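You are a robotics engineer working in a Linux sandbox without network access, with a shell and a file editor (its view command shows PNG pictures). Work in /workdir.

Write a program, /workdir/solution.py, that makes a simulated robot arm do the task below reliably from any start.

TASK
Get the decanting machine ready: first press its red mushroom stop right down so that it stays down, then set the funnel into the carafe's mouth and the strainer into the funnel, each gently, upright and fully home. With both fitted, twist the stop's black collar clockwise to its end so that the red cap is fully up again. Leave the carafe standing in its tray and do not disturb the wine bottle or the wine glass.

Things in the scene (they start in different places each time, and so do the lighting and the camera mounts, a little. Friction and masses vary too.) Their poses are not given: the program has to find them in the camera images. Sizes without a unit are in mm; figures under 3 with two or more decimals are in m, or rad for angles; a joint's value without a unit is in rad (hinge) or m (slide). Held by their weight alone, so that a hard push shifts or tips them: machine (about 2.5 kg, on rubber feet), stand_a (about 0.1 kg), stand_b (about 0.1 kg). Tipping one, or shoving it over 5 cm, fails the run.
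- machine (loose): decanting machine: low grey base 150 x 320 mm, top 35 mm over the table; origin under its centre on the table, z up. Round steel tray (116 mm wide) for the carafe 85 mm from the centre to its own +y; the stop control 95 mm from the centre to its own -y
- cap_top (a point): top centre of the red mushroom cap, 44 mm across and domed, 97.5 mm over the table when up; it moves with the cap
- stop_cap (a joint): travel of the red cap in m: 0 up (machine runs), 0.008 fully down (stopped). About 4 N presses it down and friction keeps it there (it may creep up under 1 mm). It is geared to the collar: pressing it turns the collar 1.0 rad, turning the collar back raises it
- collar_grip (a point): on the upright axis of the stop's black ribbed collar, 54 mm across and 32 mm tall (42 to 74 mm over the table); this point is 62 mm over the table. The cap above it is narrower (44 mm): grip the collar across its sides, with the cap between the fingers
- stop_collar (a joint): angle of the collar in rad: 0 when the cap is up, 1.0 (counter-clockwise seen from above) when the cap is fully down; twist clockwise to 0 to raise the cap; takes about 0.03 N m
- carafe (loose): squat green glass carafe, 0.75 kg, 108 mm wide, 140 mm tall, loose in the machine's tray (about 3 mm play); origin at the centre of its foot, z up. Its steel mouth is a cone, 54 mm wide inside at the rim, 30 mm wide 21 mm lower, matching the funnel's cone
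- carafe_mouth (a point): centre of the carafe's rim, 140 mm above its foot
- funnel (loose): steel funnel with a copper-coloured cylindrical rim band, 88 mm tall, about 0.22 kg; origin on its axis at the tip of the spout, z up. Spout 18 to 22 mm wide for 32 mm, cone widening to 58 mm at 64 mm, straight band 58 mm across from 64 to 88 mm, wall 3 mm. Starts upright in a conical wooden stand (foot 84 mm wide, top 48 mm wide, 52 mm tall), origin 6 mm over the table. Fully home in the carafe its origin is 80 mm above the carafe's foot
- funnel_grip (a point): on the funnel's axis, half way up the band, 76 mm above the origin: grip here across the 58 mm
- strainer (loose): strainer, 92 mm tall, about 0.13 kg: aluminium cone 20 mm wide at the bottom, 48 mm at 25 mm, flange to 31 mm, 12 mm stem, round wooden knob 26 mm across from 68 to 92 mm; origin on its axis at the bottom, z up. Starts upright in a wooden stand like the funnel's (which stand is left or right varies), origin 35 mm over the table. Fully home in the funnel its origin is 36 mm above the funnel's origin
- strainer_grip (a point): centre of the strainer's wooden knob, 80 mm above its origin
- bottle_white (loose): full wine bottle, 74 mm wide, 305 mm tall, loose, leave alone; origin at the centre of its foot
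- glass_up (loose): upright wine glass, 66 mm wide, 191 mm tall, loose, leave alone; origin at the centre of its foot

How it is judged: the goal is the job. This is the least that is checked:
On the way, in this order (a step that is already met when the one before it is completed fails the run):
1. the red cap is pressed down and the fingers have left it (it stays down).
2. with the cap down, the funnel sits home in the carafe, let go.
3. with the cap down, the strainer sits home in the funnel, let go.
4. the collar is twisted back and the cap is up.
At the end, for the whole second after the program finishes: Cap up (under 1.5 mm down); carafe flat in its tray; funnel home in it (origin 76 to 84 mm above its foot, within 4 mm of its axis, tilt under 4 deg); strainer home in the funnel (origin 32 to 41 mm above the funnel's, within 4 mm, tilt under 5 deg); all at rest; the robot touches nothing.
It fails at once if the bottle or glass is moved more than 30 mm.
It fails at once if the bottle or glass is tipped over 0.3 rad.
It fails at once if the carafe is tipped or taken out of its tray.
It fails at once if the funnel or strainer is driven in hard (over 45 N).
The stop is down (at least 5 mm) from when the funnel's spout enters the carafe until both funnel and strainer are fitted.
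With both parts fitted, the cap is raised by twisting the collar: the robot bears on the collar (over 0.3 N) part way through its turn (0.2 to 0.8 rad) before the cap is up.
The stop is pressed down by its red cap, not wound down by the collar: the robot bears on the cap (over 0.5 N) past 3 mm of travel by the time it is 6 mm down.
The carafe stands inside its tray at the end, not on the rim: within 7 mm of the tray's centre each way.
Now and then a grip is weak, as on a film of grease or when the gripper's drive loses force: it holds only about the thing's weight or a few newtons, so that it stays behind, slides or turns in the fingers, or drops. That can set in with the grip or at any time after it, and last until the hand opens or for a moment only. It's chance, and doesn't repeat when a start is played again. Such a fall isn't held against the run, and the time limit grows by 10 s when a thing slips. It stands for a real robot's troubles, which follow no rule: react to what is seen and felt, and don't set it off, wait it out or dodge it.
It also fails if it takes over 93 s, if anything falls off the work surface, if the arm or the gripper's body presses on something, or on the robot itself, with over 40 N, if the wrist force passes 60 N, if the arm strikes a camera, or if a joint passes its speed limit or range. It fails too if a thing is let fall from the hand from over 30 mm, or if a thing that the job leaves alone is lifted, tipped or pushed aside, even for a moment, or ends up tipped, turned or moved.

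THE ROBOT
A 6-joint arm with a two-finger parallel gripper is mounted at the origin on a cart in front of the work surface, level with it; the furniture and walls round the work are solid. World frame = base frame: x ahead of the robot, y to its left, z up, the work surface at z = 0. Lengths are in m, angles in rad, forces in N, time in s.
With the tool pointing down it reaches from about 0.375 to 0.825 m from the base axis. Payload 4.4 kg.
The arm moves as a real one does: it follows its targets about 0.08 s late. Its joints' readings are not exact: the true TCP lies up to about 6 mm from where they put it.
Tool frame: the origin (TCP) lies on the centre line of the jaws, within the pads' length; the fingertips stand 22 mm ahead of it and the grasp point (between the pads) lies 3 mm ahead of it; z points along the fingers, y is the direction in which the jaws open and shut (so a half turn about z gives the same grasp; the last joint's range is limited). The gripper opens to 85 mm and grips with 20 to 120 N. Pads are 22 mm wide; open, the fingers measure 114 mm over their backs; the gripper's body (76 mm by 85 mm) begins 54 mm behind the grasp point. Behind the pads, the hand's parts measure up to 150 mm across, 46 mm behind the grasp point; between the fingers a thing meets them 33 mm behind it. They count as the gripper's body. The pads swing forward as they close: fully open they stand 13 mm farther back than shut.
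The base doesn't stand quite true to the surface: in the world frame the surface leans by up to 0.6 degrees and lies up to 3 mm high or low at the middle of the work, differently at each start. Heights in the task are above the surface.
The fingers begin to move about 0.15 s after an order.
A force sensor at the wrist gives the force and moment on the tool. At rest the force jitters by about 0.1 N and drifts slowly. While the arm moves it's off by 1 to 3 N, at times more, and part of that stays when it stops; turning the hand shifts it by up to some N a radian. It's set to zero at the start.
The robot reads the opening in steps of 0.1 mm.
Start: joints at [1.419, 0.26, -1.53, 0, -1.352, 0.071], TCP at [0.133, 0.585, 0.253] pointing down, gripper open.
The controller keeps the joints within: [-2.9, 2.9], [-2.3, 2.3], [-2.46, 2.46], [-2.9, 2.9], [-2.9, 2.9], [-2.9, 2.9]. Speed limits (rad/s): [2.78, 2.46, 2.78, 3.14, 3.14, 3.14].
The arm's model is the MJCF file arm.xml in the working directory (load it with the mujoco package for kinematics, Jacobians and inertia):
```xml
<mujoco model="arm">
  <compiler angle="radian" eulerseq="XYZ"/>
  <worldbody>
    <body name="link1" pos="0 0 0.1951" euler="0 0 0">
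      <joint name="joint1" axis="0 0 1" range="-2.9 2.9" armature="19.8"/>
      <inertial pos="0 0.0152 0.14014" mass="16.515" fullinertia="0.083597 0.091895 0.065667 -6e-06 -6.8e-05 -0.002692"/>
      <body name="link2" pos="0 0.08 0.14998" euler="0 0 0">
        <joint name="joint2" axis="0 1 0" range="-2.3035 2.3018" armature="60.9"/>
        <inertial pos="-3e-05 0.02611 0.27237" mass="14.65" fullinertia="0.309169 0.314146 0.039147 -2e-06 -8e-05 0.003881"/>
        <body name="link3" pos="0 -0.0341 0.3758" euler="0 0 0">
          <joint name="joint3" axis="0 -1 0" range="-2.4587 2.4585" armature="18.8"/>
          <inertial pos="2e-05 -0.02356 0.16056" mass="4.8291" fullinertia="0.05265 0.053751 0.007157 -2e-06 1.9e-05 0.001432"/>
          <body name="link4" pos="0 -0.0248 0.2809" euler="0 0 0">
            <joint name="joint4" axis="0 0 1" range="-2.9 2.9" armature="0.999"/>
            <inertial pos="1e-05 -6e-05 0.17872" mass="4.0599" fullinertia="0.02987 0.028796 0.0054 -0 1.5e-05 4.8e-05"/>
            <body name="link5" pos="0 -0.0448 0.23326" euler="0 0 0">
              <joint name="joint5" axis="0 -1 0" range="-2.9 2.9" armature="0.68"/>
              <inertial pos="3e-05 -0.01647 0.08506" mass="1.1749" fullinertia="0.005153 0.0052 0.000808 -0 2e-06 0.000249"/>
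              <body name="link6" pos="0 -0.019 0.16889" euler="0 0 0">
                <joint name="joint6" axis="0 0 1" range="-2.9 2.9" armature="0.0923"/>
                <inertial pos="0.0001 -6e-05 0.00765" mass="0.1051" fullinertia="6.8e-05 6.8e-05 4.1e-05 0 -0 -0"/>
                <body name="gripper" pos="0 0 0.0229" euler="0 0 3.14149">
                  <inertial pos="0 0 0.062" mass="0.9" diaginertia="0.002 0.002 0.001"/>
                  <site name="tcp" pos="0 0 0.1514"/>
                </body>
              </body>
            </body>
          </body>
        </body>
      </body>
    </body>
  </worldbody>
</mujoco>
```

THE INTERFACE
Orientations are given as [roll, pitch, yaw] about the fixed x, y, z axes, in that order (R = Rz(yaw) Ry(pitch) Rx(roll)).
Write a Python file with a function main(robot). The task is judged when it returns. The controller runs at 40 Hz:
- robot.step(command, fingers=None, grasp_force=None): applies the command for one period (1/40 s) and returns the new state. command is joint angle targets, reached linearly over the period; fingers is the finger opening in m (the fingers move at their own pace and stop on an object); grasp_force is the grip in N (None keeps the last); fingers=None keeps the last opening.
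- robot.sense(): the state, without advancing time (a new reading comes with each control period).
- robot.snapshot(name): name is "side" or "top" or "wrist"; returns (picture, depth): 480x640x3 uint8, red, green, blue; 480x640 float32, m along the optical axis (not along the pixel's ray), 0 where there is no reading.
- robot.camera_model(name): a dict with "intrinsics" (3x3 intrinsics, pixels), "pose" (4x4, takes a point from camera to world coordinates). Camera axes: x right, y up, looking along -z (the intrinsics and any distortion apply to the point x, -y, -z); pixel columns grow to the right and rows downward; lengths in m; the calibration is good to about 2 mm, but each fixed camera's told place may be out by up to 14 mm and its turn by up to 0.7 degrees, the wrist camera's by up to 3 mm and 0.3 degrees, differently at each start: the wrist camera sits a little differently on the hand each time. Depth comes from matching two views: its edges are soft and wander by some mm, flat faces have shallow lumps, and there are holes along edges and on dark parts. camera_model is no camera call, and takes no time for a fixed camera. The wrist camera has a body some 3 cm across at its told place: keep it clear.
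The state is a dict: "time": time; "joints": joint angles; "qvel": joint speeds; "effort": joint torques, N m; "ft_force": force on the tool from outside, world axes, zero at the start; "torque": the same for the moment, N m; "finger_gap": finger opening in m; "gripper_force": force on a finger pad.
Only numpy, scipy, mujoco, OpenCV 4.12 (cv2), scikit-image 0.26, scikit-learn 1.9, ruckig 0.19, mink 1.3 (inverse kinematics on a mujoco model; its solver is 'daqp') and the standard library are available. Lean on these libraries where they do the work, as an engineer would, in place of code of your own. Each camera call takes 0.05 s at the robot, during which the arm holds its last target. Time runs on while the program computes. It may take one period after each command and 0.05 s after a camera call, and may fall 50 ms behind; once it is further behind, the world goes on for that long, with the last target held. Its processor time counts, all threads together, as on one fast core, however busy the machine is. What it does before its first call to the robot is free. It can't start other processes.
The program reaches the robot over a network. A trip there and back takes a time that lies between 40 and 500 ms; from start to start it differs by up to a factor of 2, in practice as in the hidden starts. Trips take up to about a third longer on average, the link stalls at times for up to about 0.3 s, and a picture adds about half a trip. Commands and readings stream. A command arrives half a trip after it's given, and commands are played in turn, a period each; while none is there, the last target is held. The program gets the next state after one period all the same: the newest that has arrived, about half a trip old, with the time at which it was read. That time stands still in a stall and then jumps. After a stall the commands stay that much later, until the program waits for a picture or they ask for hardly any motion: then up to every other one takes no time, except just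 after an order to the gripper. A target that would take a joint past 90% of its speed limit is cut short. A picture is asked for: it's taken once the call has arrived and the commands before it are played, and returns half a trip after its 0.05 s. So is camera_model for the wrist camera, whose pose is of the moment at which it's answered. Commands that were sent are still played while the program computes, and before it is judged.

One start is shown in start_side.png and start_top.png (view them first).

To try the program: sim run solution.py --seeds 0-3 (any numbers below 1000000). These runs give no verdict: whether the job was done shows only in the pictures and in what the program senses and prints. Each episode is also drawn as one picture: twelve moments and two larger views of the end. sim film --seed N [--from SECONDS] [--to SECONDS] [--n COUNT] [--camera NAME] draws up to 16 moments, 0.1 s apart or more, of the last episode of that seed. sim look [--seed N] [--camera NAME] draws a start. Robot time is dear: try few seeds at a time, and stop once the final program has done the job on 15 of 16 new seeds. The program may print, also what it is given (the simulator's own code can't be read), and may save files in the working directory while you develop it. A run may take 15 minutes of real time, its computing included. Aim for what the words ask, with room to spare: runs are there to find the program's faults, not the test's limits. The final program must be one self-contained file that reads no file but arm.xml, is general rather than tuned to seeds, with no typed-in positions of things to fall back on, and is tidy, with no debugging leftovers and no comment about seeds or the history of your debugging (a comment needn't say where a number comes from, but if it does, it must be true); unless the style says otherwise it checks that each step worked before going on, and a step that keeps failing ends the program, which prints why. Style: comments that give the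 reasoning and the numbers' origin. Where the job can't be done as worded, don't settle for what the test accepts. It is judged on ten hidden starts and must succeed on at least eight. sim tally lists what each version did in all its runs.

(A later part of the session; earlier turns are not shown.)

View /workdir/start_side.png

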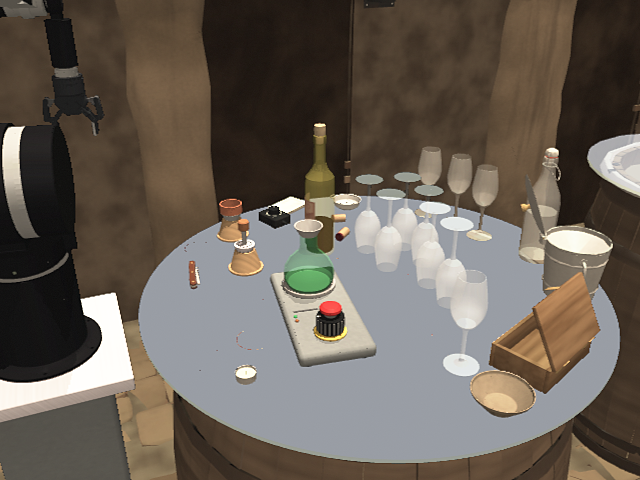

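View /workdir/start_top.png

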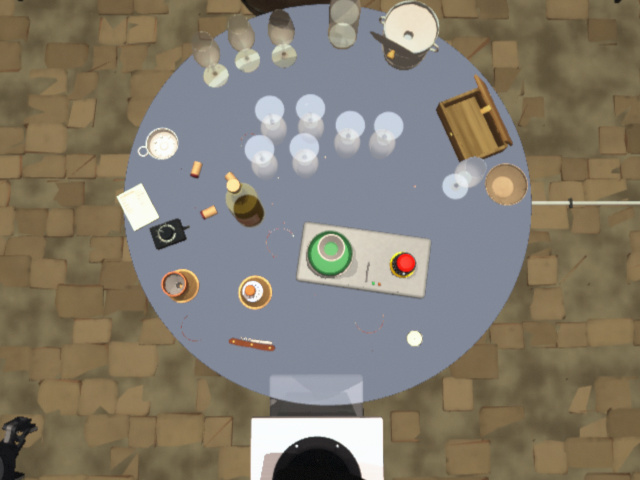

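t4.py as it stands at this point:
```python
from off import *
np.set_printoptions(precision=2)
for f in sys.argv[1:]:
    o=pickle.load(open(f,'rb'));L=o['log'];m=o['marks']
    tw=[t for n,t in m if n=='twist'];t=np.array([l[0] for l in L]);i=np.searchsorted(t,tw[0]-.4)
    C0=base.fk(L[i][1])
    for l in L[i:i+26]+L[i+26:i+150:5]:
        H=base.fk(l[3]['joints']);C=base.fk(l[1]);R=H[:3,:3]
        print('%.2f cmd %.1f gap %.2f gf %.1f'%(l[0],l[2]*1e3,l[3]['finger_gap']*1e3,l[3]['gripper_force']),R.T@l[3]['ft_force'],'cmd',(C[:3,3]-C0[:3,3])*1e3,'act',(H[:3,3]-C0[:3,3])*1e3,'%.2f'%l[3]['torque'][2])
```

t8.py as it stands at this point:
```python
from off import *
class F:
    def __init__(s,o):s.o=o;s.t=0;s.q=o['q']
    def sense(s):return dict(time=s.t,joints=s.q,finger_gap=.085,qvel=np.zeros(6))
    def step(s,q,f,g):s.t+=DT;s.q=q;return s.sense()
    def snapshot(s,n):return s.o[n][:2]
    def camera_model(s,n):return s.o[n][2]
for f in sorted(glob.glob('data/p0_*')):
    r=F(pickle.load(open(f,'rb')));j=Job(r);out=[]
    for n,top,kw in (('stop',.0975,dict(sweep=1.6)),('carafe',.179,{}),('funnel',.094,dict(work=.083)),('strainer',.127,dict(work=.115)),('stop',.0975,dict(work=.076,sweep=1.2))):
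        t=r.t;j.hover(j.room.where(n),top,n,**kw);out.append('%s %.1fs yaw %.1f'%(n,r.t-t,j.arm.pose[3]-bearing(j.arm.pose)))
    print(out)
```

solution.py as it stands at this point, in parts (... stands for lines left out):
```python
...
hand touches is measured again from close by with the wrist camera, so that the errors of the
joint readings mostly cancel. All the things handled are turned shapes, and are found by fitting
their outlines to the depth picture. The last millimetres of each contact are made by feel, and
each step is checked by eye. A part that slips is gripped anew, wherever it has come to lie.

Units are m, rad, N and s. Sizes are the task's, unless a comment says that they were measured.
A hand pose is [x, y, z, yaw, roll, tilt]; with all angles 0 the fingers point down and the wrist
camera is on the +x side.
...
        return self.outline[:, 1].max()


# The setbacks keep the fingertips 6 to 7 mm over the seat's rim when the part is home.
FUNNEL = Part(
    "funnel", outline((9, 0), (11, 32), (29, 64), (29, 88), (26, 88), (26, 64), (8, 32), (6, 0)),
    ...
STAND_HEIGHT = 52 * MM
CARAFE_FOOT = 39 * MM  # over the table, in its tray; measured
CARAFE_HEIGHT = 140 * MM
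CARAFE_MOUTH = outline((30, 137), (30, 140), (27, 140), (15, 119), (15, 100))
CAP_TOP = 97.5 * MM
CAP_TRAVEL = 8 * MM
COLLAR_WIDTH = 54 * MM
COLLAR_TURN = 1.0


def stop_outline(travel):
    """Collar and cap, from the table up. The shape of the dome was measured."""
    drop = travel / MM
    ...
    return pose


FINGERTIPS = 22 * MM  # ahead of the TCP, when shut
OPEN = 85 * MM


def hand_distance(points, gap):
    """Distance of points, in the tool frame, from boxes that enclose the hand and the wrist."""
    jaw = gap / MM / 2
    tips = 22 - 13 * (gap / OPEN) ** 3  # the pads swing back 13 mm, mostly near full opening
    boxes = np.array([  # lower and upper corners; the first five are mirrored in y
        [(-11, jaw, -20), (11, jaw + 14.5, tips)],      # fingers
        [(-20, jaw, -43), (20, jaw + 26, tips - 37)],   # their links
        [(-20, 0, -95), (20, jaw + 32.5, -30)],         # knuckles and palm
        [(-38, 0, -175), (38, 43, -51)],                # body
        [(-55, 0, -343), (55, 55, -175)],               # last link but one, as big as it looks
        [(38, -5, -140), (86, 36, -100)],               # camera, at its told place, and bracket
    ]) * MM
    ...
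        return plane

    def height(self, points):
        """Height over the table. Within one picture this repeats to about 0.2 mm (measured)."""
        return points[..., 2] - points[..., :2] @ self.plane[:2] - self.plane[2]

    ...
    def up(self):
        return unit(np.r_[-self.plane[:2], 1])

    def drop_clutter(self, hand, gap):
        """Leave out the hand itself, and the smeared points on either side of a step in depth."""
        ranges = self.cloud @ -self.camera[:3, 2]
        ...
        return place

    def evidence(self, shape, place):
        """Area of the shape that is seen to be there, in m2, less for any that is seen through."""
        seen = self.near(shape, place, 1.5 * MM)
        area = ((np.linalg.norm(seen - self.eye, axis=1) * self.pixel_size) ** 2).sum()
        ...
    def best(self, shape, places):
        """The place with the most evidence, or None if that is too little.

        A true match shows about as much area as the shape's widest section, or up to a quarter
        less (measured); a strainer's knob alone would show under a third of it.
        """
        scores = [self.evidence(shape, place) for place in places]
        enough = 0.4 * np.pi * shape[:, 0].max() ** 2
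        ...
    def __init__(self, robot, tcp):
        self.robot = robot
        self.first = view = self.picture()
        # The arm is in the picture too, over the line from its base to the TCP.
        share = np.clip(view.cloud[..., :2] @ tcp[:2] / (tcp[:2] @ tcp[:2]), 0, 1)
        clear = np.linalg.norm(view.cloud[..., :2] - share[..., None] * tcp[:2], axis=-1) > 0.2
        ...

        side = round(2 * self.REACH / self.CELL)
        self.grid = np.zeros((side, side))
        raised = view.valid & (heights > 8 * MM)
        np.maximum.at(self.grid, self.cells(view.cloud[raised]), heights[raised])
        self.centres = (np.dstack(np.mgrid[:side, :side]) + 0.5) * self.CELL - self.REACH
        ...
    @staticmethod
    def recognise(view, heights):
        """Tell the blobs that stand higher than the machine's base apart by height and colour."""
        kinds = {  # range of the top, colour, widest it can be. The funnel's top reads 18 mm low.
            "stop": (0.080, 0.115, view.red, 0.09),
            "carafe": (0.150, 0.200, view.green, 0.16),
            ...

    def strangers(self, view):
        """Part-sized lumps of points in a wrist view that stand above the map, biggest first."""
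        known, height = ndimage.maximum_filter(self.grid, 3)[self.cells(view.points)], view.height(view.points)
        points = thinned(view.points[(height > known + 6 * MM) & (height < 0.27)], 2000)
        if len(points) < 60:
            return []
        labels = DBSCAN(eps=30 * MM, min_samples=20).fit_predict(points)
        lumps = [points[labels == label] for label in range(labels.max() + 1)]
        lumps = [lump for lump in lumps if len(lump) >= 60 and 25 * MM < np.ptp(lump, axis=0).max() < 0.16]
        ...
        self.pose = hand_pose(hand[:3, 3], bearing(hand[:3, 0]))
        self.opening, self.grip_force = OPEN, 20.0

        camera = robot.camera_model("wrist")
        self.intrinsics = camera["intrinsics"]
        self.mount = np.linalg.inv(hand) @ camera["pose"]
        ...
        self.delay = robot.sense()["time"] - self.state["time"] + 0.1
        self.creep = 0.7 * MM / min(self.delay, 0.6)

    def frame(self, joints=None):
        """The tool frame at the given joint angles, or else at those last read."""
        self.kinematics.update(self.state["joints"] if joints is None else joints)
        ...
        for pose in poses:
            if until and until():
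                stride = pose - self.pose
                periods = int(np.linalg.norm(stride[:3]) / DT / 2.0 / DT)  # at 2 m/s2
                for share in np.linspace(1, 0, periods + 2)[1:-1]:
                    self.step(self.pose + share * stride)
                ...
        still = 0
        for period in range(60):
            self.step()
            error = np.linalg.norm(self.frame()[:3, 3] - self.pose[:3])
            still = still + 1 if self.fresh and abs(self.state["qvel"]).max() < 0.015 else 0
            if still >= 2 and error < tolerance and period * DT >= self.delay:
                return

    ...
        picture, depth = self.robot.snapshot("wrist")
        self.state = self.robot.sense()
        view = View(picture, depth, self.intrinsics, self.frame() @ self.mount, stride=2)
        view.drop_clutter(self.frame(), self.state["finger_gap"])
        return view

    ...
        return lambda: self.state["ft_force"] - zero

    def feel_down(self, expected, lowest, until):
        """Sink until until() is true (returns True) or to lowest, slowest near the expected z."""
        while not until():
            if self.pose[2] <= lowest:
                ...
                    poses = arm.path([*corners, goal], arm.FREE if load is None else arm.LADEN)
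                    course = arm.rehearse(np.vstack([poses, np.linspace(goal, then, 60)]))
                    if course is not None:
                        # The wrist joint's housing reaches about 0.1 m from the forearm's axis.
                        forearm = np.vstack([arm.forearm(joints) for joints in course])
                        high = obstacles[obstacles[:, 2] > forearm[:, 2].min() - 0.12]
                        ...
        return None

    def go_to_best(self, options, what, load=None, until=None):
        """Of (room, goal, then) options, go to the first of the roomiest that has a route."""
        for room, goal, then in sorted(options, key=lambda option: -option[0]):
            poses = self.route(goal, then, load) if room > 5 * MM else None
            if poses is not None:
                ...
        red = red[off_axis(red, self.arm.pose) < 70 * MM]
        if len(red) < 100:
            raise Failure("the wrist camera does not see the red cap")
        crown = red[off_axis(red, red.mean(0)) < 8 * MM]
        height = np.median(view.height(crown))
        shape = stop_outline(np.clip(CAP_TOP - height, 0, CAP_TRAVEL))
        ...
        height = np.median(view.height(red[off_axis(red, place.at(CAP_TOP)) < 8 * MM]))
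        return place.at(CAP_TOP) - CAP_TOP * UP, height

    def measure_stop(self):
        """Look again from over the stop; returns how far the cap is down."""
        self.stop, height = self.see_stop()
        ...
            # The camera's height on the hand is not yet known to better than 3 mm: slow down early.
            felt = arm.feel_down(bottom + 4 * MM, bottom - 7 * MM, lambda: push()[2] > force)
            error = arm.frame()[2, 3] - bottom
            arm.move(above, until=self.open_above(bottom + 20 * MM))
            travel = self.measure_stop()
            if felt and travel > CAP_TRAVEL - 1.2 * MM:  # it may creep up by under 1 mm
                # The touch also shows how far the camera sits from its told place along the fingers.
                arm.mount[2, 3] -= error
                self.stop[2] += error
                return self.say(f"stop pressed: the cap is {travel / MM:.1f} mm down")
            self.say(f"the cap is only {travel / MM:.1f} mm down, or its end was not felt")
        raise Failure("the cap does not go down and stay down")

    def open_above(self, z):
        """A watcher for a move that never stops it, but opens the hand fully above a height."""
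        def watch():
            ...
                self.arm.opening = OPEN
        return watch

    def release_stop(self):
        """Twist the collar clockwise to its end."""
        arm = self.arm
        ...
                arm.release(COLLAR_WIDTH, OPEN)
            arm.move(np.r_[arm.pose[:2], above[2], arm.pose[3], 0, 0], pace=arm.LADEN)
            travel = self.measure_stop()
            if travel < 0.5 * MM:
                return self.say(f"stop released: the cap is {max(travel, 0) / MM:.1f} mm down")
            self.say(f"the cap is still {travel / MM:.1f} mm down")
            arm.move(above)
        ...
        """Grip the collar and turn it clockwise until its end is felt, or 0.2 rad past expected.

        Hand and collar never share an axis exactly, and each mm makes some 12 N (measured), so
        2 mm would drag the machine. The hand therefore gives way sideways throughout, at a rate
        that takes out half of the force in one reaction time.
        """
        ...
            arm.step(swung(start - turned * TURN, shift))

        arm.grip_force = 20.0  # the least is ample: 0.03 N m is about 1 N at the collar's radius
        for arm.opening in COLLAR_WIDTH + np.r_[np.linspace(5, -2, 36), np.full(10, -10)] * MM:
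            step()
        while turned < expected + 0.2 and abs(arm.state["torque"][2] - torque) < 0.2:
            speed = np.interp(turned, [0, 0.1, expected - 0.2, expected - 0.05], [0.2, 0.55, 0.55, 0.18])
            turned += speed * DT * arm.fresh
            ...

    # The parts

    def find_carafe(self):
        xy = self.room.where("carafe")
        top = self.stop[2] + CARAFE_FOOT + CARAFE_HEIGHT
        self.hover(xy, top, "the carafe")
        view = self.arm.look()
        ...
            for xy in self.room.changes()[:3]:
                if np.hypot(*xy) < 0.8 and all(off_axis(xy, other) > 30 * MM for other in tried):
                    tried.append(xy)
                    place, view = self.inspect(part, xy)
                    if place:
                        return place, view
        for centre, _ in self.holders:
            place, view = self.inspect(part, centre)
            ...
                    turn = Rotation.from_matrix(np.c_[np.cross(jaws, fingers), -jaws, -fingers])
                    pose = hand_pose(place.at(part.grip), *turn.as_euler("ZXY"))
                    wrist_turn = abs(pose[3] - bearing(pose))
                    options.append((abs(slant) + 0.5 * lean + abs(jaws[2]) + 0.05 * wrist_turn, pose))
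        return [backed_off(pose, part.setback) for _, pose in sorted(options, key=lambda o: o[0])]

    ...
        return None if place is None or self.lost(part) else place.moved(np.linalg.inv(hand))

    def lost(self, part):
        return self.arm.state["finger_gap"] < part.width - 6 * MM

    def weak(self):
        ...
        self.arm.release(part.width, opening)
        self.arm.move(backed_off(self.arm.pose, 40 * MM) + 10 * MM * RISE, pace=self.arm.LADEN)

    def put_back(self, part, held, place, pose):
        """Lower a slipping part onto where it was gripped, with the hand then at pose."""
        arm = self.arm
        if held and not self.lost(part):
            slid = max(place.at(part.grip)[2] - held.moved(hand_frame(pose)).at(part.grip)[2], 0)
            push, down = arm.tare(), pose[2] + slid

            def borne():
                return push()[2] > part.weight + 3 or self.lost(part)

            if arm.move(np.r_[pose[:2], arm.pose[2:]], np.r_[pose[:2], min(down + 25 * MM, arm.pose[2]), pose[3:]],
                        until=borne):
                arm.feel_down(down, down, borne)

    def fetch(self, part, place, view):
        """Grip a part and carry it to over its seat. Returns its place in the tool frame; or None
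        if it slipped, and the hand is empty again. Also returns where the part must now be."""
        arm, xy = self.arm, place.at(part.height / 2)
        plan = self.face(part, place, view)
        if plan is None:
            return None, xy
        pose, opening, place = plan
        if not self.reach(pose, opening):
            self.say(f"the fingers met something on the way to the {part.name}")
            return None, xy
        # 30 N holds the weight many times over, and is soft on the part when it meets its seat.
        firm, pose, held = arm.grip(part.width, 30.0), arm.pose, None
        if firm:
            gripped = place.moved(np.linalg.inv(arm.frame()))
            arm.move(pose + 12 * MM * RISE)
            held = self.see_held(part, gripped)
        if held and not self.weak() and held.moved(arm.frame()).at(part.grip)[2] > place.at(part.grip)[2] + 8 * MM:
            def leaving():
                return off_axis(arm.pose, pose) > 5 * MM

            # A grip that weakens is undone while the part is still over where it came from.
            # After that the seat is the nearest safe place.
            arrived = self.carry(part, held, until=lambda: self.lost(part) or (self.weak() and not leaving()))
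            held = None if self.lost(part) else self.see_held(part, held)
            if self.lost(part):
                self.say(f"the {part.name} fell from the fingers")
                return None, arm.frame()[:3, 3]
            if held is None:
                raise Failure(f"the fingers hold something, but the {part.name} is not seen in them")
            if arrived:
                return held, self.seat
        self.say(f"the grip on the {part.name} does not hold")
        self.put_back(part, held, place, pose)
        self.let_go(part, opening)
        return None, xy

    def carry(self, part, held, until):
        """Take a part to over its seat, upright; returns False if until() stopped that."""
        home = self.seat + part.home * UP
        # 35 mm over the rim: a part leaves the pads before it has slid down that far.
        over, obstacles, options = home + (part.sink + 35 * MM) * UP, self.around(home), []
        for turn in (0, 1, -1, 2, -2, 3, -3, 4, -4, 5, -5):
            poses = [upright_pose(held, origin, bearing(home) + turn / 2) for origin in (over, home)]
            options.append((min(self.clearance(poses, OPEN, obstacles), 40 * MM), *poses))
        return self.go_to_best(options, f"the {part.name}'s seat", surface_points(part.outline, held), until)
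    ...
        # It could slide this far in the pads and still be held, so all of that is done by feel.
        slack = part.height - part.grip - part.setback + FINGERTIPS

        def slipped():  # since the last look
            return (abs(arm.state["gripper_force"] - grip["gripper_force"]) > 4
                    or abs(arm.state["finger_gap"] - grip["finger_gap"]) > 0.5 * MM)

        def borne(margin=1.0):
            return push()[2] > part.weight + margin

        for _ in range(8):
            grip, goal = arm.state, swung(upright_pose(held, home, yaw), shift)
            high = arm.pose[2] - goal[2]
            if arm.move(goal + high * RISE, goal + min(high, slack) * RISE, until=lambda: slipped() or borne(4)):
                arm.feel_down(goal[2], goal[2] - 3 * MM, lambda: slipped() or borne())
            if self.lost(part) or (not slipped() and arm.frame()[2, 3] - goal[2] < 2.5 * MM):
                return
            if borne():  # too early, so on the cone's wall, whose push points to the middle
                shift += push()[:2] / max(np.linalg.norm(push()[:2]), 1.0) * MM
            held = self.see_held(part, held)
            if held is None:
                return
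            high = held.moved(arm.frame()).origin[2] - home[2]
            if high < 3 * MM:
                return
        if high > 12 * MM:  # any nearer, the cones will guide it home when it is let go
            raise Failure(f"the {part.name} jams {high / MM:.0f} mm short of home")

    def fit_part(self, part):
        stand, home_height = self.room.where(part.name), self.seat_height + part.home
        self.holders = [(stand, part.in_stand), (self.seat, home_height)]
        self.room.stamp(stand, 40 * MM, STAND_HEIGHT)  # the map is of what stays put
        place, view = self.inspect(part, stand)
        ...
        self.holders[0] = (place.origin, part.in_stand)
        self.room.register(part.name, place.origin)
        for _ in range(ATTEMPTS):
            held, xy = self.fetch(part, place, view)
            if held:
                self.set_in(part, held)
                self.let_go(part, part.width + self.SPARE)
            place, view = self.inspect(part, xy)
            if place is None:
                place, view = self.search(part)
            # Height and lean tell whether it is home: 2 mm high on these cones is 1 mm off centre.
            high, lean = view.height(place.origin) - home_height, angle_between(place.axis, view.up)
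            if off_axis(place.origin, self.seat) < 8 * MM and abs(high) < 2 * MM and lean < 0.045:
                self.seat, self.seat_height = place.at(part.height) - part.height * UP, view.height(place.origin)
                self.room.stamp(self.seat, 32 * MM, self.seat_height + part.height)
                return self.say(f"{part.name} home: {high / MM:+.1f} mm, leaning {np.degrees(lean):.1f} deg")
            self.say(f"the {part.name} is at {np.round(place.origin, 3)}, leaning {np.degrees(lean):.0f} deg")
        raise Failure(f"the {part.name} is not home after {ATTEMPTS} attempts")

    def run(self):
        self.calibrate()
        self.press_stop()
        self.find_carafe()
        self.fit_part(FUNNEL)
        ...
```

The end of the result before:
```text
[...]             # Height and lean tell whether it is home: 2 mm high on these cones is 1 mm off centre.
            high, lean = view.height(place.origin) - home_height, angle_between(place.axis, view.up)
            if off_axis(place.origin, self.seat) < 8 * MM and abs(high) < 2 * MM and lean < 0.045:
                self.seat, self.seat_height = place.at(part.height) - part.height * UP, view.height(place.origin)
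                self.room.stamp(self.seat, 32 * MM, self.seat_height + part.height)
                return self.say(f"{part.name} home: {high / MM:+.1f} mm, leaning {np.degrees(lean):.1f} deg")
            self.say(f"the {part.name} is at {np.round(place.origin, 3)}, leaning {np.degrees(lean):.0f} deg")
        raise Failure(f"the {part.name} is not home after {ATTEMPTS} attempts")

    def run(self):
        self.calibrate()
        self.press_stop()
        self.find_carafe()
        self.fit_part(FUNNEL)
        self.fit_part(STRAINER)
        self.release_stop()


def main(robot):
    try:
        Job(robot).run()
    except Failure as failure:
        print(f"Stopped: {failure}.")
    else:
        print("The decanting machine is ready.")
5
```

```bash
cd /workdir; python t4.py data/r_222294041.pkl | tail -16 | cut -c1-130; python - <<'E'
s=open('solution.py').read()
def rep(a,b):
    global s
    assert s.count(a)==1,(s.count(a),a)
    s=s.replace(a,b)
def between(a,b,new):
    global s
    s=s[:s.index(a)]+new+s[s.index(b):]
rep("A part that slips is gripped anew, wherever it has come to lie.","A part that slips or falls is found and gripped anew, if there is\nroom for the hand where it has come to lie.")
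rep("Sizes are the task's, unless a comment says that they were measured.","Sizes of things are the task's, unless a comment says otherwise;\n\"measured\" means with the robot's own sensors in trial runs.")
rep("fingertips 6 to 7 mm over","fingertips about 6 mm over")
rep("CARAFE_MOUTH = outline(","# The inner cone is the task's; the rim's width and the neck below the cone were measured.\nCARAFE_MOUTH = outline(")
rep("COLLAR_TURN = 1.0\n","COLLAR_TURN = 1.0\nFINGERTIPS = 22 * MM  # ahead of the TCP, when shut\nOPEN = 85 * MM\n")
rep("FINGERTIPS = 22 * MM  # ahead of the TCP, when shut\nOPEN = 85 * MM\n\n\ndef hand_distance","def hand_distance")
rep('''from boxes that enclose the hand and the wrist."""''','''from boxes that enclose the hand and the wrist.

    Fingers, knuckles and body follow the task's figures; the rest is judged from the pictures.
    """''')
rep("# last link but one, as big as it looks","# arm, up to the wrist joint")
rep('''"""Height over the table. Within one picture this repeats to about 0.2 mm (measured)."""''','''"""Height over the table: it repeats to 0.2 mm between pictures, z only to 2 (measured)."""''')
rep('''        A true match shows about as much area as the shape's widest section, or up to a quarter
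        less (measured); a strainer's knob alone would show under a third of it.
''','''        A true match shows 70% or more of the area of the shape's widest section (measured).
''')
rep('''"""Area of the shape that is seen to be there, in m2, less for any that is seen through."""''','''"""Area of the shape that is seen to be there, in m2. Nothing can be seen through a true
        match, so the area is marked down steeply for any share of the shape that is."""''')
rep("# range of the top, colour, widest it can be. The funnel's top reads 18 mm low.","# range of the top, colour, greatest width; rims read 10 to 20 mm low (measured)")
rep("        # The arm is in the picture too, over the line from its base to the TCP.","        # The arm is in the picture too, within 0.2 m of the line from its base to the TCP.")
rep("raised = view.valid & (heights > 8 * MM)","raised = view.valid & (heights > 8 * MM)  # three times the noise on the bare table")
between("        camera = robot.camera_model(\"wrist\")","    def frame(self",'''        # Time a trip over the link; the best of three leaves out a stall.
        times = [self.state["time"]]
        for _ in range(3):
            camera = robot.camera_model("wrist")
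            times.append(robot.sense()["time"])
        self.intrinsics = camera["intrinsics"]
        self.mount = np.linalg.inv(hand) @ camera["pose"]
        # The time that it takes to react: that trip, a period and the arm's lag. In it, creeping
        # covers 0.7 mm, some 10 N against a hard stop (measured); under 2 mm/s time would run out.
        self.delay = np.diff(times).min() + 0.1
        self.creep = max(0.7 * MM / self.delay, 2 * MM)

''')
rep("still + 1 if self.fresh and abs(self.state[\"qvel\"]).max() < 0.015 else 0","still + 1 if self.fresh and speed < 0.015 else 0  # 5 times the reading's jitter")
rep("            error = np.linalg.norm(self.frame()[:3, 3] - self.pose[:3])\n","            error = np.linalg.norm(self.frame()[:3, 3] - self.pose[:3])\n            speed = abs(self.state[\"qvel\"]).max()\n")
rep("periods = int(np.linalg.norm(stride[:3]) / DT / 2.0 / DT)  # at 2 m/s2","periods = int(np.linalg.norm(stride[:3]) / (2.0 * DT ** 2))  # to stop at 2 m/s2")
between("        crown = red[off_axis(red, red.mean(0))","    def measure_stop(",'''
        def cap_height(centre):  # the dome is flat to under 1 mm within 8 mm of its middle
            crown = view.height(view.points[off_axis(view.points, centre) < 8 * MM])
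            return np.median(crown[crown > CAP_TOP - 20 * MM])

        shape = stop_outline(np.clip(CAP_TOP - cap_height(red.mean(0)), 0, CAP_TRAVEL))
        place = view.refine(shape, Place(view.over_table(red.mean(0), 0), view.up), tilts=False)
        top = place.at(CAP_TOP)
        return top - CAP_TOP * UP, cap_height(top)

''')
rep("            arm.move(above, until=self.open_above(bottom + 20 * MM))\n","            arm.move(arm.pose + 8 * MM * RISE, pace=arm.LADEN)  # off the cap before the fingers part\n            arm.opening = OPEN\n            arm.move(above)\n")
between("    def open_above(","    def release_stop(","")
rep('''                return self.say(f"stop pressed: the cap is {travel / MM:.1f} mm down")''','''                self.say(f"stop pressed: the cap is {travel / MM:.1f} mm down")
                return''')
rep('''            if travel < 0.5 * MM:
                return self.say(f"stop released: the cap is {max(travel, 0) / MM:.1f} mm down")''','''            if travel < 0.5 * MM:  # fully up, as near as the camera can tell
                self.say(f"stop released: the cap is {max(travel, 0) / MM:.1f} mm down")
                return''')
rep("2 mm would drag the machine.","2 mm could drag the machine.")
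rep('''        for arm.opening in COLLAR_WIDTH + np.r_[np.linspace(5, -2, 36), np.full(10, -10)] * MM:
            step()
''','''        # Close at 8 mm/s, so that the giving way keeps up, then squeeze for a quarter of a second.
        for spare in np.r_[np.linspace(5, -2, 36), np.full(10, -10)] * MM:
            arm.opening = COLLAR_WIDTH + spare
            step()
        # 0.2 N m is far over the collar's 0.03, and well under the 0.6 at which the pads slip
        # (measured). The end is met slowly.
''')
rep('''        return self.arm.state["finger_gap"] < part.width - 6 * MM''','''        """Empty fingers close to their order, 10 mm under the part's width."""
        return self.arm.state["finger_gap"] < part.width - 8 * MM''')
between("    def put_back(","    def carry(",'''    def put_back(self, part, held, place, pose):
        """Lower a slipping part onto the place where it was gripped with the hand at pose."""
        arm = self.arm
        slid = max(place.at(part.grip)[2] - held.moved(hand_frame(pose)).at(part.grip)[2], 0)
        push, down = arm.tare(), pose[2] + slid
        near = np.r_[pose[:2], min(down + 25 * MM, arm.pose[2]), pose[3:]]

        def borne():
            return push()[2] > part.weight + 3 or self.lost(part)

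        if arm.move(np.r_[pose[:2], arm.pose[2:]], near, until=borne):
            arm.feel_down(down, down, borne)

    def fetch(self, part, place, view):
        """Grip a part and carry it to over its seat.

        Returns its place in the tool frame, or None if that failed and the hand is empty again;
        and the spot at which to look for the part next.
        """
        arm, spot = self.arm, place.at(part.height / 2)
        plan = self.face(part, place, view)
        if plan is None:
            return None, spot
        pose, opening, place = plan
        if not self.reach(pose, opening):
            self.say(f"the fingers met something on the way to the {part.name}")
            return None, spot

        # 30 N holds the weight many times over. A lift of 12 mm shows whether the part comes along.
        firm, pose, held = arm.grip(part.width, 30.0), arm.pose, None
        if firm:
            gripped = place.moved(np.linalg.inv(arm.frame()))
            arm.move(pose + 12 * MM * RISE)
            held = self.see_held(part, gripped)
        raised = held.moved(arm.frame()).at(part.grip)[2] - place.at(part.grip)[2] if held else 0

        def give_up():
            # A grip that weakens is undone while the part is still over where it came from.
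            # After that the seat is the nearest safe place.
            return self.lost(part) or (self.weak() and off_axis(arm.pose, pose) < 5 * MM)

        if raised > 8 * MM and not self.weak():
            arrived = self.carry(part, held, give_up)
            held = None if self.lost(part) else self.see_held(part, held)
            if held is None and (self.lost(part) or arm.state["gripper_force"] < 1):
                self.say(f"the {part.name} fell from the fingers")
                return None, arm.frame()[:3, 3]
            if held is None:
                raise Failure(f"the fingers hold something, but the {part.name} is not seen in them")
            if arrived:
                return held, self.seat
        self.say(f"the grip on the {part.name} does not hold")
        if held:
            self.put_back(part, held, place, pose)
        self.let_go(part, opening)
        return None, spot

''')
rep("        def slipped():  # since the last look","        def slipped():  # since the last look; a sound grip's readings hardly move (measured)")
rep('''        def borne(margin=1.0):
''','''        def borne(margin=1.0):  # the force reading is good to 0.5 N when creeping, else to 3 N
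''')
rep('''            if arm.move(goal + high * RISE, goal + min(high, slack) * RISE, until=lambda: slipped() or borne(4)):''','''            waypoints = goal + high * RISE, goal + min(high, slack) * RISE
            if arm.move(*waypoints, until=lambda: slipped() or borne(4)):''')
rep('''            if self.lost(part) or (not slipped() and''','''            # The last 2 to 3 mm may be left to gravity: the cones centre the part as it sinks.
            if self.lost(part) or (not slipped() and''')
rep('''            held = self.see_held(part, held)
            if held is None:
                return
            high = held.moved(arm.frame()).origin[2] - home[2]
            if high < 3 * MM:''','''            held = self.see_held(part, held) or held
            high = held.moved(arm.frame()).origin[2] - home[2]
            if self.lost(part) or high < 3 * MM:''')
rep("    def fit_part(self, part):\n","    def fit_part(self, part):\n        \"\"\"Fit a part and see that it is home; it then is the seat for the next.\"\"\"\n")
between("            # Height and lean tell",'        raise Failure(f"the {part.name} is not home','''            # Height and lean tell whether it is home: 2 mm high on these cones is 1 mm off centre.
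            # Both limits are inside the task's, 4 mm and 4 degrees.
            high = view.height(place.origin) - home_height
            lean = np.degrees(angle_between(place.axis, view.up))
            if off_axis(place.origin, self.seat) < 8 * MM and abs(high) < 2 * MM and lean < 2.8:
                self.seat = place.at(part.height) - part.height * UP
                self.seat_height = home_height + high
                self.room.stamp(self.seat, 32 * MM, self.seat_height + part.height)
                self.say(f"{part.name} home: {high / MM:+.1f} mm, leaning {lean:.1f} deg")
                return
            self.say(f"the {part.name} is at {np.round(place.origin, 3)}, leaning {lean:.0f} deg")
''')
s=s.replace("held, xy = self.fetch(part, place, view)","held, spot = self.fetch(part, place, view)").replace("            place, view = self.inspect(part, xy)\n            if place is None:\n                place, view = self.search","            place, view = self.inspect(part, spot)\n            if place is None:\n                place, view = self.search")
rep("        known, height = ndimage.maximum_filter(self.grid, 3)[self.cells(view.points)], view.height(view.points)\n","        known = ndimage.maximum_filter(self.grid, 3)[self.cells(view.points)]\n        height = view.height(view.points)  # 0.27 is the most that a part can reach, lying on the funnel\n")
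rep("        labels = DBSCAN(","        # The wide linking distance joins the strainer's head and knob when its stem is hidden.\n        labels = DBSCAN(")
rep("    def find_carafe(self):\n","    def find_carafe(self):\n        \"\"\"Measure the carafe's mouth now, while no funnel in the hand hides it.\"\"\"\n")
rep("    def drop_clutter(","    def keep_solid(");s=s.replace("view.drop_clutter(","view.keep_solid(")
rep("about 0.1 m from the forearm's axis.","about 0.1 m from the forearm's axis,\n                        # judging by the pictures.")
rep('''        """Of (room, goal, then) options, go to the first of the roomiest that has a route."""''','''        """Of (room, goal, then) options, go to the first of the roomiest that has a route.
        Callers cap room at 40 mm, which is plenty, so that their own order decides above that."""''')
rep('''"""Sink until until() is true (returns True) or to lowest, slowest near the expected z."""''','''"""Sink until until() is true (returns True) or to lowest: at about 10 mm/s, and creeping
        near the expected z. While the link stalls nothing is felt, so the hand waits."""''')
rep("                    options.append((abs(slant)","                    # The slant matters most, as it has to be made up for over the seat.\n                    options.append((abs(slant)")
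open('solution.py','w').write(s)
E
sed -i 's/drop_clutter/keep_solid/' off.py; python -m pyflakes solution.py 2>/dev/null; python t8.py | head -2; sed -n 335,700p solution.py
```

```text
63.71 cmd 44.0 gap 53.25 gf 19.0 [ -1.    -1.85 -10.6 ] cmd [-0.27  0.12 -0.  ] act [0.13 0.01 0.3 ] 0.01
63.83 cmd 44.0 gap 53.25 gf 19.0 [ -0.14  -2.41 -11.12] cmd [-0.38  0.16 -0.  ] act [0.11 0.02 0.29] 0.04
63.96 cmd 44.0 gap 53.25 gf 19.0 [ -0.92  -3.09 -10.84] cmd [-0.48  0.24 -0.  ] act [0.11 0.03 0.29] 0.02
64.08 cmd 44.0 gap 53.25 gf 19.0 [ -0.61  -3.48 -11.  ] cmd [-0.58  0.34 -0.  ] act [0.09 0.02 0.28] 0.01
64.21 cmd 44.0 gap 53.25 gf 19.1 [ -0.37  -4.37 -11.34] cmd [-0.7   0.47 -0.  ] act [0.1  0.03 0.29] 0.03
64.33 cmd 44.0 gap 53.25 gf 19.1 [ -1.46  -4.54 -11.34] cmd [-0.83  0.63 -0.  ] act [0.07 0.02 0.27] 0.00
64.46 cmd 44.0 gap 53.25 gf 19.1 [ -1.27  -5.31 -11.9 ] cmd [-0.97  0.8  -0.  ] act [0.08 0.06 0.28] 0.02
64.58 cmd 44.0 gap 53.25 gf 19.1 [ -1.76  -6.36 -11.85] cmd [-1.12  1.03 -0.  ] act [0.09 0.06 0.27] 0.02
64.71 cmd 44.0 gap 53.25 gf 19.2 [ -1.79  -7.89 -11.74] cmd [-1.28  1.3  -0.  ] act [0.06 0.05 0.26] 0.04
64.83 cmd 44.0 gap 53.25 gf 19.1 [ -4.5   -2.52 -12.61] cmd [-1.51  1.45 -0.  ] act [0.11 0.18 0.25] 0.03
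64.96 cmd 44.0 gap 53.25 gf 19.1 [ -4.05  -3.24 -12.72] cmd [-1.73  1.57 -0.  ] act [0.13 0.18 0.26] 0.04
65.08 cmd 44.0 gap 53.25 gf 19.2 [ -4.46  -3.93 -13.48] cmd [-1.94  1.71 -0.  ] act [0.1  0.19 0.25] 0.05
65.21 cmd 44.0 gap 53.25 gf 19.2 [ -5.23  -2.12 -13.58] cmd [-2.15  1.9  -0.  ] act [0.11 0.23 0.23] 0.02
65.33 cmd 44.0 gap 53.25 gf 19.2 [ -5.63   0.87 -14.62] cmd [-2.4   1.93 -0.  ] act [0.16 0.3  0.25] 0.04
65.46 cmd 44.0 gap 53.25 gf 19.3 [ -0.9    1.59 -12.81] cmd [-2.63  1.94 -0.  ] act [0.04 0.33 0.27] 0.02
65.58 cmd 44.0 gap 53.25 gf 19.3 [ -0.55   0.74 -13.24] cmd [-2.7   1.91 -0.  ] act [0.03 0.35 0.27] 0.03
['stop 3.0s yaw 0.8', 'carafe 1.6s yaw 0.0', 'funnel 1.6s yaw 0.0', 'strainer 1.5s yaw -0.0', 'stop 2.8s yaw 1.6']
['stop 3.1s yaw 0.8', 'carafe 1.6s yaw 0.0', 'funnel 2.2s yaw 0.0', 'strainer 1.4s yaw 0.0', 'stop 2.5s yaw 0.6']
    def upright(self, shape, xy, height, tilts=False):
        """Find a shape that stands within some 30 mm of xy, its origin at a height over the table."""
        top = height + shape[:, 1].max()
        crown = self.points[(abs(self.height(self.points) - top) < 8 * MM)
                            & (off_axis(self.points, xy) < 65 * MM)]
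        if len(crown) < 30:
            return None
        place = self.refine(shape, Place(self.over_table(crown.mean(0), height), self.up), False)
        return self.best(shape, [self.refine(shape, place) if tilts else place])

    def tumbled(self, shape, points):
        """Find a shape, lying any way round, that the points are on."""
        turns = np.linspace(0, 2 * np.pi, 8, endpoint=False)
        axes = [UP, -UP] + [unit(np.array([np.cos(a), np.sin(a), 0.2])) for a in turns]
        centre, points = points.mean(0) - 10 * MM * UP, thinned(points, 250)
        places = [self.fit(points, shape, Place(centre - shape[:, 1].mean() * axis, axis), 3 * MM)
                  for axis in axes]
        places.sort(key=lambda place: abs(surface_distance(points, self.eye, shape, place)).mean())
        return self.best(shape, [self.refine(shape, place) for place in places[:3]])


class Room:
    """The top camera's map: roughly where the things are, and how high everything stands."""
    CELL = 8 * MM
    REACH = 1.0  # the map covers x and y up to this far from the base

    def __init__(self, robot, tcp):
        self.robot = robot
        self.first = view = self.picture()
        # The arm is in the picture too, within 0.2 m of the line from its base to the TCP.
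        share = np.clip(view.cloud[..., :2] @ tcp[:2] / (tcp[:2] @ tcp[:2]), 0, 1)
        clear = np.linalg.norm(view.cloud[..., :2] - share[..., None] * tcp[:2], axis=-1) > 0.2
        clear &= abs(view.cloud[..., :2]).max(-1) < self.REACH - self.CELL
        heights = np.where(clear, cv2.medianBlur(view.heights.astype(np.float32), 3), -1)
        self.rough = self.recognise(view, heights)
        self.errors = {}
        self.shift = np.zeros(2)  # from the top camera's idea of x and y to the hand's

        side = round(2 * self.REACH / self.CELL)
        self.grid = np.zeros((side, side))
        raised = view.valid & (heights > 8 * MM)  # three times the noise on the bare table
        np.maximum.at(self.grid, self.cells(view.cloud[raised]), heights[raised])
        self.centres = (np.dstack(np.mgrid[:side, :side]) + 0.5) * self.CELL - self.REACH
        # Thin rims are blurred away at this range, so put in the known heights.
        self.stamp(self.rough["carafe"], 32 * MM, CARAFE_FOOT + CARAFE_HEIGHT)
        self.stamp(self.rough["funnel"], 32 * MM, FUNNEL.in_stand + FUNNEL.height)

    def picture(self):
        picture, depth = self.robot.snapshot("top")
        model = self.robot.camera_model("top")
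        return View(picture, depth, model["intrinsics"], model["pose"])

    @staticmethod
    def recognise(view, heights):
        """Tell the blobs that stand higher than the machine's base apart by height and colour."""
        kinds = {  # range of the top, colour, greatest width; rims read 10 to 20 mm low (measured)
            "stop": (0.080, 0.115, view.red, 0.09),
            "carafe": (0.150, 0.200, view.green, 0.16),
            "funnel": (0.060, 0.105, view.orange, 0.09),
            "strainer": (0.105, 0.145, view.orange, 0.09)}
        found = {name: [] for name in kinds}
        tall = heights > 55 * MM
        labels, _ = ndimage.label(ndimage.binary_closing(tall))
        for label, box in enumerate(ndimage.find_objects(labels), 1):
            blob = (labels[box] == label) & tall[box]
            if blob.sum() < 80:
                continue
            points, height = view.cloud[box][blob], heights[box][blob]
            top = np.percentile(height, 97)
            xy = points[height > top - 15 * MM, :2].mean(0)
            width = 2 * np.percentile(off_axis(points, xy), 90)
            for name, (low, high, colour, widest) in kinds.items():
                share = colour[box][blob].mean()
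                if low < top < high and width < widest and share > 0.1 and 0.35 < np.hypot(*xy) < 0.85:
                    found[name].append((share, xy))
        for name, blobs in found.items():
            if not blobs:
                raise Failure(f"the top camera shows no {name} within reach")
        rough = {"stop": max(found.pop("stop"), key=lambda blob: blob[0])[1]}
        for name, blobs in found.items():  # in shadow the red cap can pass for orange
            others = [blob for blob in blobs if off_axis(blob[1], rough["stop"]) > 50 * MM] or blobs
            rough[name] = max(others, key=lambda blob: blob[0])[1]
        return rough

    def where(self, name):
        return self.rough[name] + self.shift

    def register(self, name, position):
        """Move the map to agree with what the wrist camera has measured."""
        self.errors[name] = position[:2] - self.rough[name]
        self.shift = np.mean(list(self.errors.values()), axis=0)

    def cells(self, points):
        index = ((points[:, :2] - self.shift + self.REACH) / self.CELL).astype(int)
        return tuple(np.clip(index, 0, len(self.grid) - 1).T)

    def stamp(self, position, radius, height):
        self.grid[off_axis(self.centres + self.shift, position) < radius] = height

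    def obstacles(self):
        """Columns of points, since the map does not show what is under a thing's top. Tall
        things, such as the bottle and the glasses, are made a cell wider for safety."""
        wider = ndimage.maximum_filter(self.grid, 3)
        grid = np.where(wider > 0.14, wider, self.grid)
        xy, top = self.centres[grid > 0] + self.shift, grid[grid > 0]
        return np.vstack([np.c_[xy, top - down][top > down] for down in np.arange(0, 0.35, 20 * MM)])

    def strangers(self, view):
        """Part-sized lumps of points in a wrist view that stand above the map, biggest first."""
        known = ndimage.maximum_filter(self.grid, 3)[self.cells(view.points)]
        height = view.height(view.points)  # 0.27 is the most that a part can reach, lying on the funnel
        points = thinned(view.points[(height > known + 6 * MM) & (height < 0.27)], 2000)
        if len(points) < 60:
            return []
        # The wide linking distance joins the strainer's head and knob when its stem is hidden.
        labels = DBSCAN(eps=30 * MM, min_samples=20).fit_predict(points)
        lumps = [points[labels == label] for label in range(labels.max() + 1)]
        lumps = [lump for lump in lumps if len(lump) >= 60 and 25 * MM < np.ptp(lump, axis=0).max() < 0.16]
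        return sorted(lumps, key=len, reverse=True)

    def changes(self):
        """Where the top camera now sees something that was not there at first, biggest first."""
        view = self.picture()
        risen = view.heights > ndimage.maximum_filter(self.first.heights, 3).clip(0) + 10 * MM
        arm = ndimage.binary_dilation(ndimage.binary_opening(risen & (view.heights > 0.2)), iterations=5)
        labels, count = ndimage.label(ndimage.binary_opening(risen & ~arm, iterations=2))
        blobs = sorted((view.cloud[labels == n] for n in range(1, count + 1)), key=len, reverse=True)
        return [blob[:, :2].mean(0) + self.shift for blob in blobs if len(blob) > 40]


# ----------------------------------------------------------------------------------------- arm

class Arm:
    """Straight moves, moves by feel, the gripper and the wrist camera."""
    # Speed and acceleration. The arm overshoots by some mm after a hard stop (measured), so it
    # brakes softly near things; and softly too with a part, which a weak grip only just holds.
    FREE, LADEN, CLOSE, TIGHT = (0.45, 0.9), (0.3, 0.5), (0.08, 0.25), (0.05, 0.08)
    SPEED_LIMITS = np.array([2.78, 2.46, 2.78, 3.14, 3.14, 3.14])

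    def __init__(self, robot):
        self.robot = robot
        self.model = mujoco.MjModel.from_xml_path("arm.xml")
        self.kinematics = mink.Configuration(self.model)
        self.task = mink.FrameTask("tcp", "site", position_cost=1.0, orientation_cost=0.3)
        self.limits = [mink.ConfigurationLimit(self.model, min_distance_from_limits=0.03)]
        self.state = robot.sense()
        self.fresh = True
        self.joints = self.state["joints"].copy()
        hand = self.frame()
        self.pose = hand_pose(hand[:3, 3], bearing(hand[:3, 0]))
        self.opening, self.grip_force = OPEN, 20.0

        # Time a trip over the link; the best of three leaves out a stall.
        times = [self.state["time"]]
        for _ in range(3):
            camera = robot.camera_model("wrist")
            times.append(robot.sense()["time"])
        self.intrinsics = camera["intrinsics"]
        self.mount = np.linalg.inv(hand) @ camera["pose"]
        # The time that it takes to react: that trip, a period and the arm's lag. In it, creeping
        # covers 0.7 mm, some 10 N against a hard stop (measured); under 2 mm/s time would run out.
        self.delay = np.diff(times).min() + 0.1
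        self.creep = max(0.7 * MM / self.delay, 2 * MM)

    def frame(self, joints=None):
        """The tool frame at the given joint angles, or else at those last read."""
        self.kinematics.update(self.state["joints"] if joints is None else joints)
        return self.kinematics.get_transform_frame_to_world("tcp", "site").as_matrix()

    def solve(self, pose, joints):
        """Joint angles for a pose, starting from nearby ones; None if there are none."""
        self.kinematics.update(joints)
        self.task.set_target(mink.SE3.from_matrix(hand_frame(pose)))
        for _ in range(12):
            if abs(self.task.compute_error(self.kinematics)).max() < 1e-5:
                return self.kinematics.q.copy()
            change = mink.solve_ik(self.kinematics, [self.task], 1.0, "daqp", 1e-8, limits=self.limits)
            self.kinematics.integrate_inplace(change, 1.0)
        return None

    def rehearse(self, poses):
        """Joint angles at every sixth pose of a path; None if a joint would come within 0.07 of
        its limit, or pass 70% of its top speed."""
        course = [self.joints]
        for pose in [*poses[5::6], poses[-1]]:
            joints = self.solve(pose, course[-1])
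            if (joints is None or (abs(joints) > self.model.jnt_range[:, 1] - 0.07).any()
                    or (abs(joints - course[-1]) > 0.7 * self.SPEED_LIMITS * 6 * DT).any()):
                return None
            course.append(joints)
        return course

    def forearm(self, joints):
        """Points along the forearm, from the wrist joint half way to the elbow."""
        self.kinematics.update(joints)
        return np.linspace(*(self.kinematics.data.body(name).xpos for name in ("link5", "link4")), 3)

    def step(self, pose=None):
        """One period: go to a pose, or hold the last."""
        if pose is not None:
            joints = self.solve(pose, self.joints)
            if joints is None:
                raise Failure(f"the arm cannot reach {np.round(pose, 3)}")
            self.pose, self.joints = pose, joints
        before = self.state["time"]
        self.state = self.robot.step(self.joints, self.opening, self.grip_force)
        self.fresh = self.state["time"] > before  # not so while the link stalls

    def path(self, waypoints, pace):
        """A pose for each period, along straight legs. Each leg starts 0.3 s before the last
        has ended, which rounds the corner by about 5 mm."""
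        legs, start, clock = [], self.pose, 0.0
        for goal in waypoints:
            if abs(goal - start).max() > 1e-5:
                limits, leg = InputParameter(6), Trajectory(6)
                limits.current_position, limits.target_position = [0.0] * 6, list(goal - start)
                limits.max_velocity = [pace[0]] * 3 + [1.3] * 3
                limits.max_acceleration = [pace[1]] * 3 + [3.5] * 3
                limits.max_jerk = [6 * pace[1]] * 3 + [20.0] * 3
                limits.synchronization = Synchronization.Phase
                Ruckig(6).calculate(limits, leg)
                clock = max(clock - min(0.3, leg.duration / 2), 0.0)
                legs.append((clock, leg))
                start, clock = goal, clock + leg.duration
        times = np.arange(1, clock / DT + 2) * DT
        poses = np.tile(self.pose, (len(times), 1))
        for begin, leg in legs:
            poses += [leg.at_time(t)[0] for t in np.clip(times - begin, 0, leg.duration)]
        return poses

    def follow(self, poses, until=None):
        """Run along a path. If until() comes true, brake and return False."""
        for pose in poses:
            if until and until():
                stride = pose - self.pose
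                periods = int(np.linalg.norm(stride[:3]) / (2.0 * DT ** 2))  # to stop at 2 m/s2
                for share in np.linspace(1, 0, periods + 2)[1:-1]:
                    self.step(self.pose + share * stride)
                return False
            self.step(pose)
        return True

    def move(self, *waypoints, pace=CLOSE, until=None):
        return self.follow(self.path(waypoints, pace), until)

    def settle(self, tolerance=5 * MM):
        """Wait until the arm is still and near its target. Joint friction can hold it 2 to 3 mm
        off for about a second (measured), which matters for gripping but not for looking."""
        still = 0
        for period in range(60):
            self.step()
            error = np.linalg.norm(self.frame()[:3, 3] - self.pose[:3])
            speed = abs(self.state["qvel"]).max()
            still = still + 1 if self.fresh and speed < 0.015 else 0  # 5 times the reading's jitter
            if still >= 2 and error < tolerance and period * DT >= self.delay:
                return

    def look(self):
        self.settle()
        picture, depth = self.robot.snapshot("wrist")
        self.state = self.robot.sense()
        view = View(picture, depth, self.intrinsics, self.frame() @ self.mount, stride=2)
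        view.keep_solid(self.frame(), self.state["finger_gap"])
        return view

    def tare(self):
        """Read the wrist force at rest; returns a function that gives its change since."""
        readings = []
        for _ in range(4):
            self.step()
            readings.append(self.state["ft_force"])
        zero = np.mean(readings, axis=0)
        return lambda: self.state["ft_force"] - zero

    def feel_down(self, expected, lowest, until):
        """Sink until until() is true (returns True) or to lowest: at about 10 mm/s, and creeping
        near the expected z. While the link stalls nothing is felt, so the hand waits."""
        while not until():
            if self.pose[2] <= lowest:
                return False
            speed = self.creep * np.interp(self.pose[2] - expected, [2 * MM, 5 * MM], [1, 2.3])
            self.step(self.pose - speed * DT * RISE if self.fresh else None)
        self.step(self.pose + self.creep * self.delay * RISE)  # take back what was sent meanwhile
        return True

    def ease_fingers(self, opening, drift=0.0):
        """At 40 mm/s: at their own pace, near four times that, the fingers knock what they meet.
        Meanwhile the hand draws back by drift."""
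        periods = int(abs(opening - self.opening) / MM) + 1
        for value in np.linspace(self.opening, opening, periods + 1)[1:]:
            self.opening = value
            self.step(backed_off(self.pose, drift / periods))

    def grip(self, width, force):
        """Close on something of a known width; returns whether the fingers have it firmly."""
        self.grip_force = force
        self.opening = min(self.opening, width + 8 * MM)
        # The pads swing forward as they squeeze; drawing back keeps them from ramming the thing.
        self.ease_fingers(width - 10 * MM, drift=1.5 * MM)
        for _ in range(int((self.delay + 0.6) / DT)):
            self.step()
            if self.state["gripper_force"] > 0.8 * force:
                return abs(self.state["finger_gap"] - width) < 5 * MM
        return False

    def release(self, width, opening):
        self.opening = width - 3 * MM
        self.ease_fingers(width + 5 * MM)
        self.opening = opening
        for _ in range(60):
            self.step()
            if self.state["finger_gap"] > min(opening - MM, width + 8 * MM):
                return
        raise Failure("the fingers do not open")


# ----------------------------------------------------------------------------------------- job

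class Job:
    LOOK = 55 * MM   # TCP over a thing's top: it shows whole, ahead of the fingers
    SPARE = 20 * MM  # opening beyond a thing's width, on the way to it and from it

    def __init__(self, robot):
        self.arm = Arm(robot)
        self.room = Room(robot, self.arm.pose[:3])
        self.park = self.arm.pose.copy()
        self.stop = None     # foot of the stop's axis
        self.cap_up = None   # height of the cap over the table, as seen at the start
        self.seat = None     # origin of the thing that the next part goes into
        self.seat_height = None
        self.holders = []    # where the present part can stand: (xy, its origin's height there)

    def say(self, text):
        print(f"{self.arm.state['time']:5.1f} s  {text}")

    # Getting about

    @staticmethod
    def clearance(poses, gap, obstacles, load=None):
        """Least distance, up to 60 mm, of the hand and its load (points in the tool frame)."""
        least = 60 * MM
        for pose in poses:
            frame = hand_frame(pose)
            points = obstacles[off_axis(obstacles, backed_off(pose, 0.12))
                               < 0.16 + 0.2 * abs(np.sin(pose[5]))]
            points = points[points[:, 2] > pose[2] - 0.17]
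            if len(points):
                points = transform(np.linalg.inv(frame), points)
                least = min(least, hand_distance(points, gap).min())
                if load is not None:
                    least = min(least, KDTree(load).query(points, distance_upper_bound=least)[0].min())
        return least

    def route(self, goal, then, load=None):
        """The lowest path up, over and down to goal that keeps 20 mm from all; None if the arm
        cannot follow it and go straight on to the pose then."""
        arm, obstacles = self.arm, self.room.obstacles()
        gap = max(arm.opening, arm.state["finger_gap"])
        # Failing the direct way, travelling with the fingers down avoids the wrist's singular pose.
        for fingers_down in (False, True):
            for z in max(arm.pose[2], goal[2]) + np.arange(0, 0.25, 0.025):
                corners = [np.r_[pose[:2], z, pose[3:]] for pose in (arm.pose, goal)]
                if fingers_down:
                    corners[1:1] = [np.r_[pose[:4], 0, 0] for pose in corners]
                # A check at least every 30 mm, 0.24 rad of yaw and 0.12 rad of lean.
                checks = [pose for a, b in zip(corners, corners[1:]) for pose in
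```

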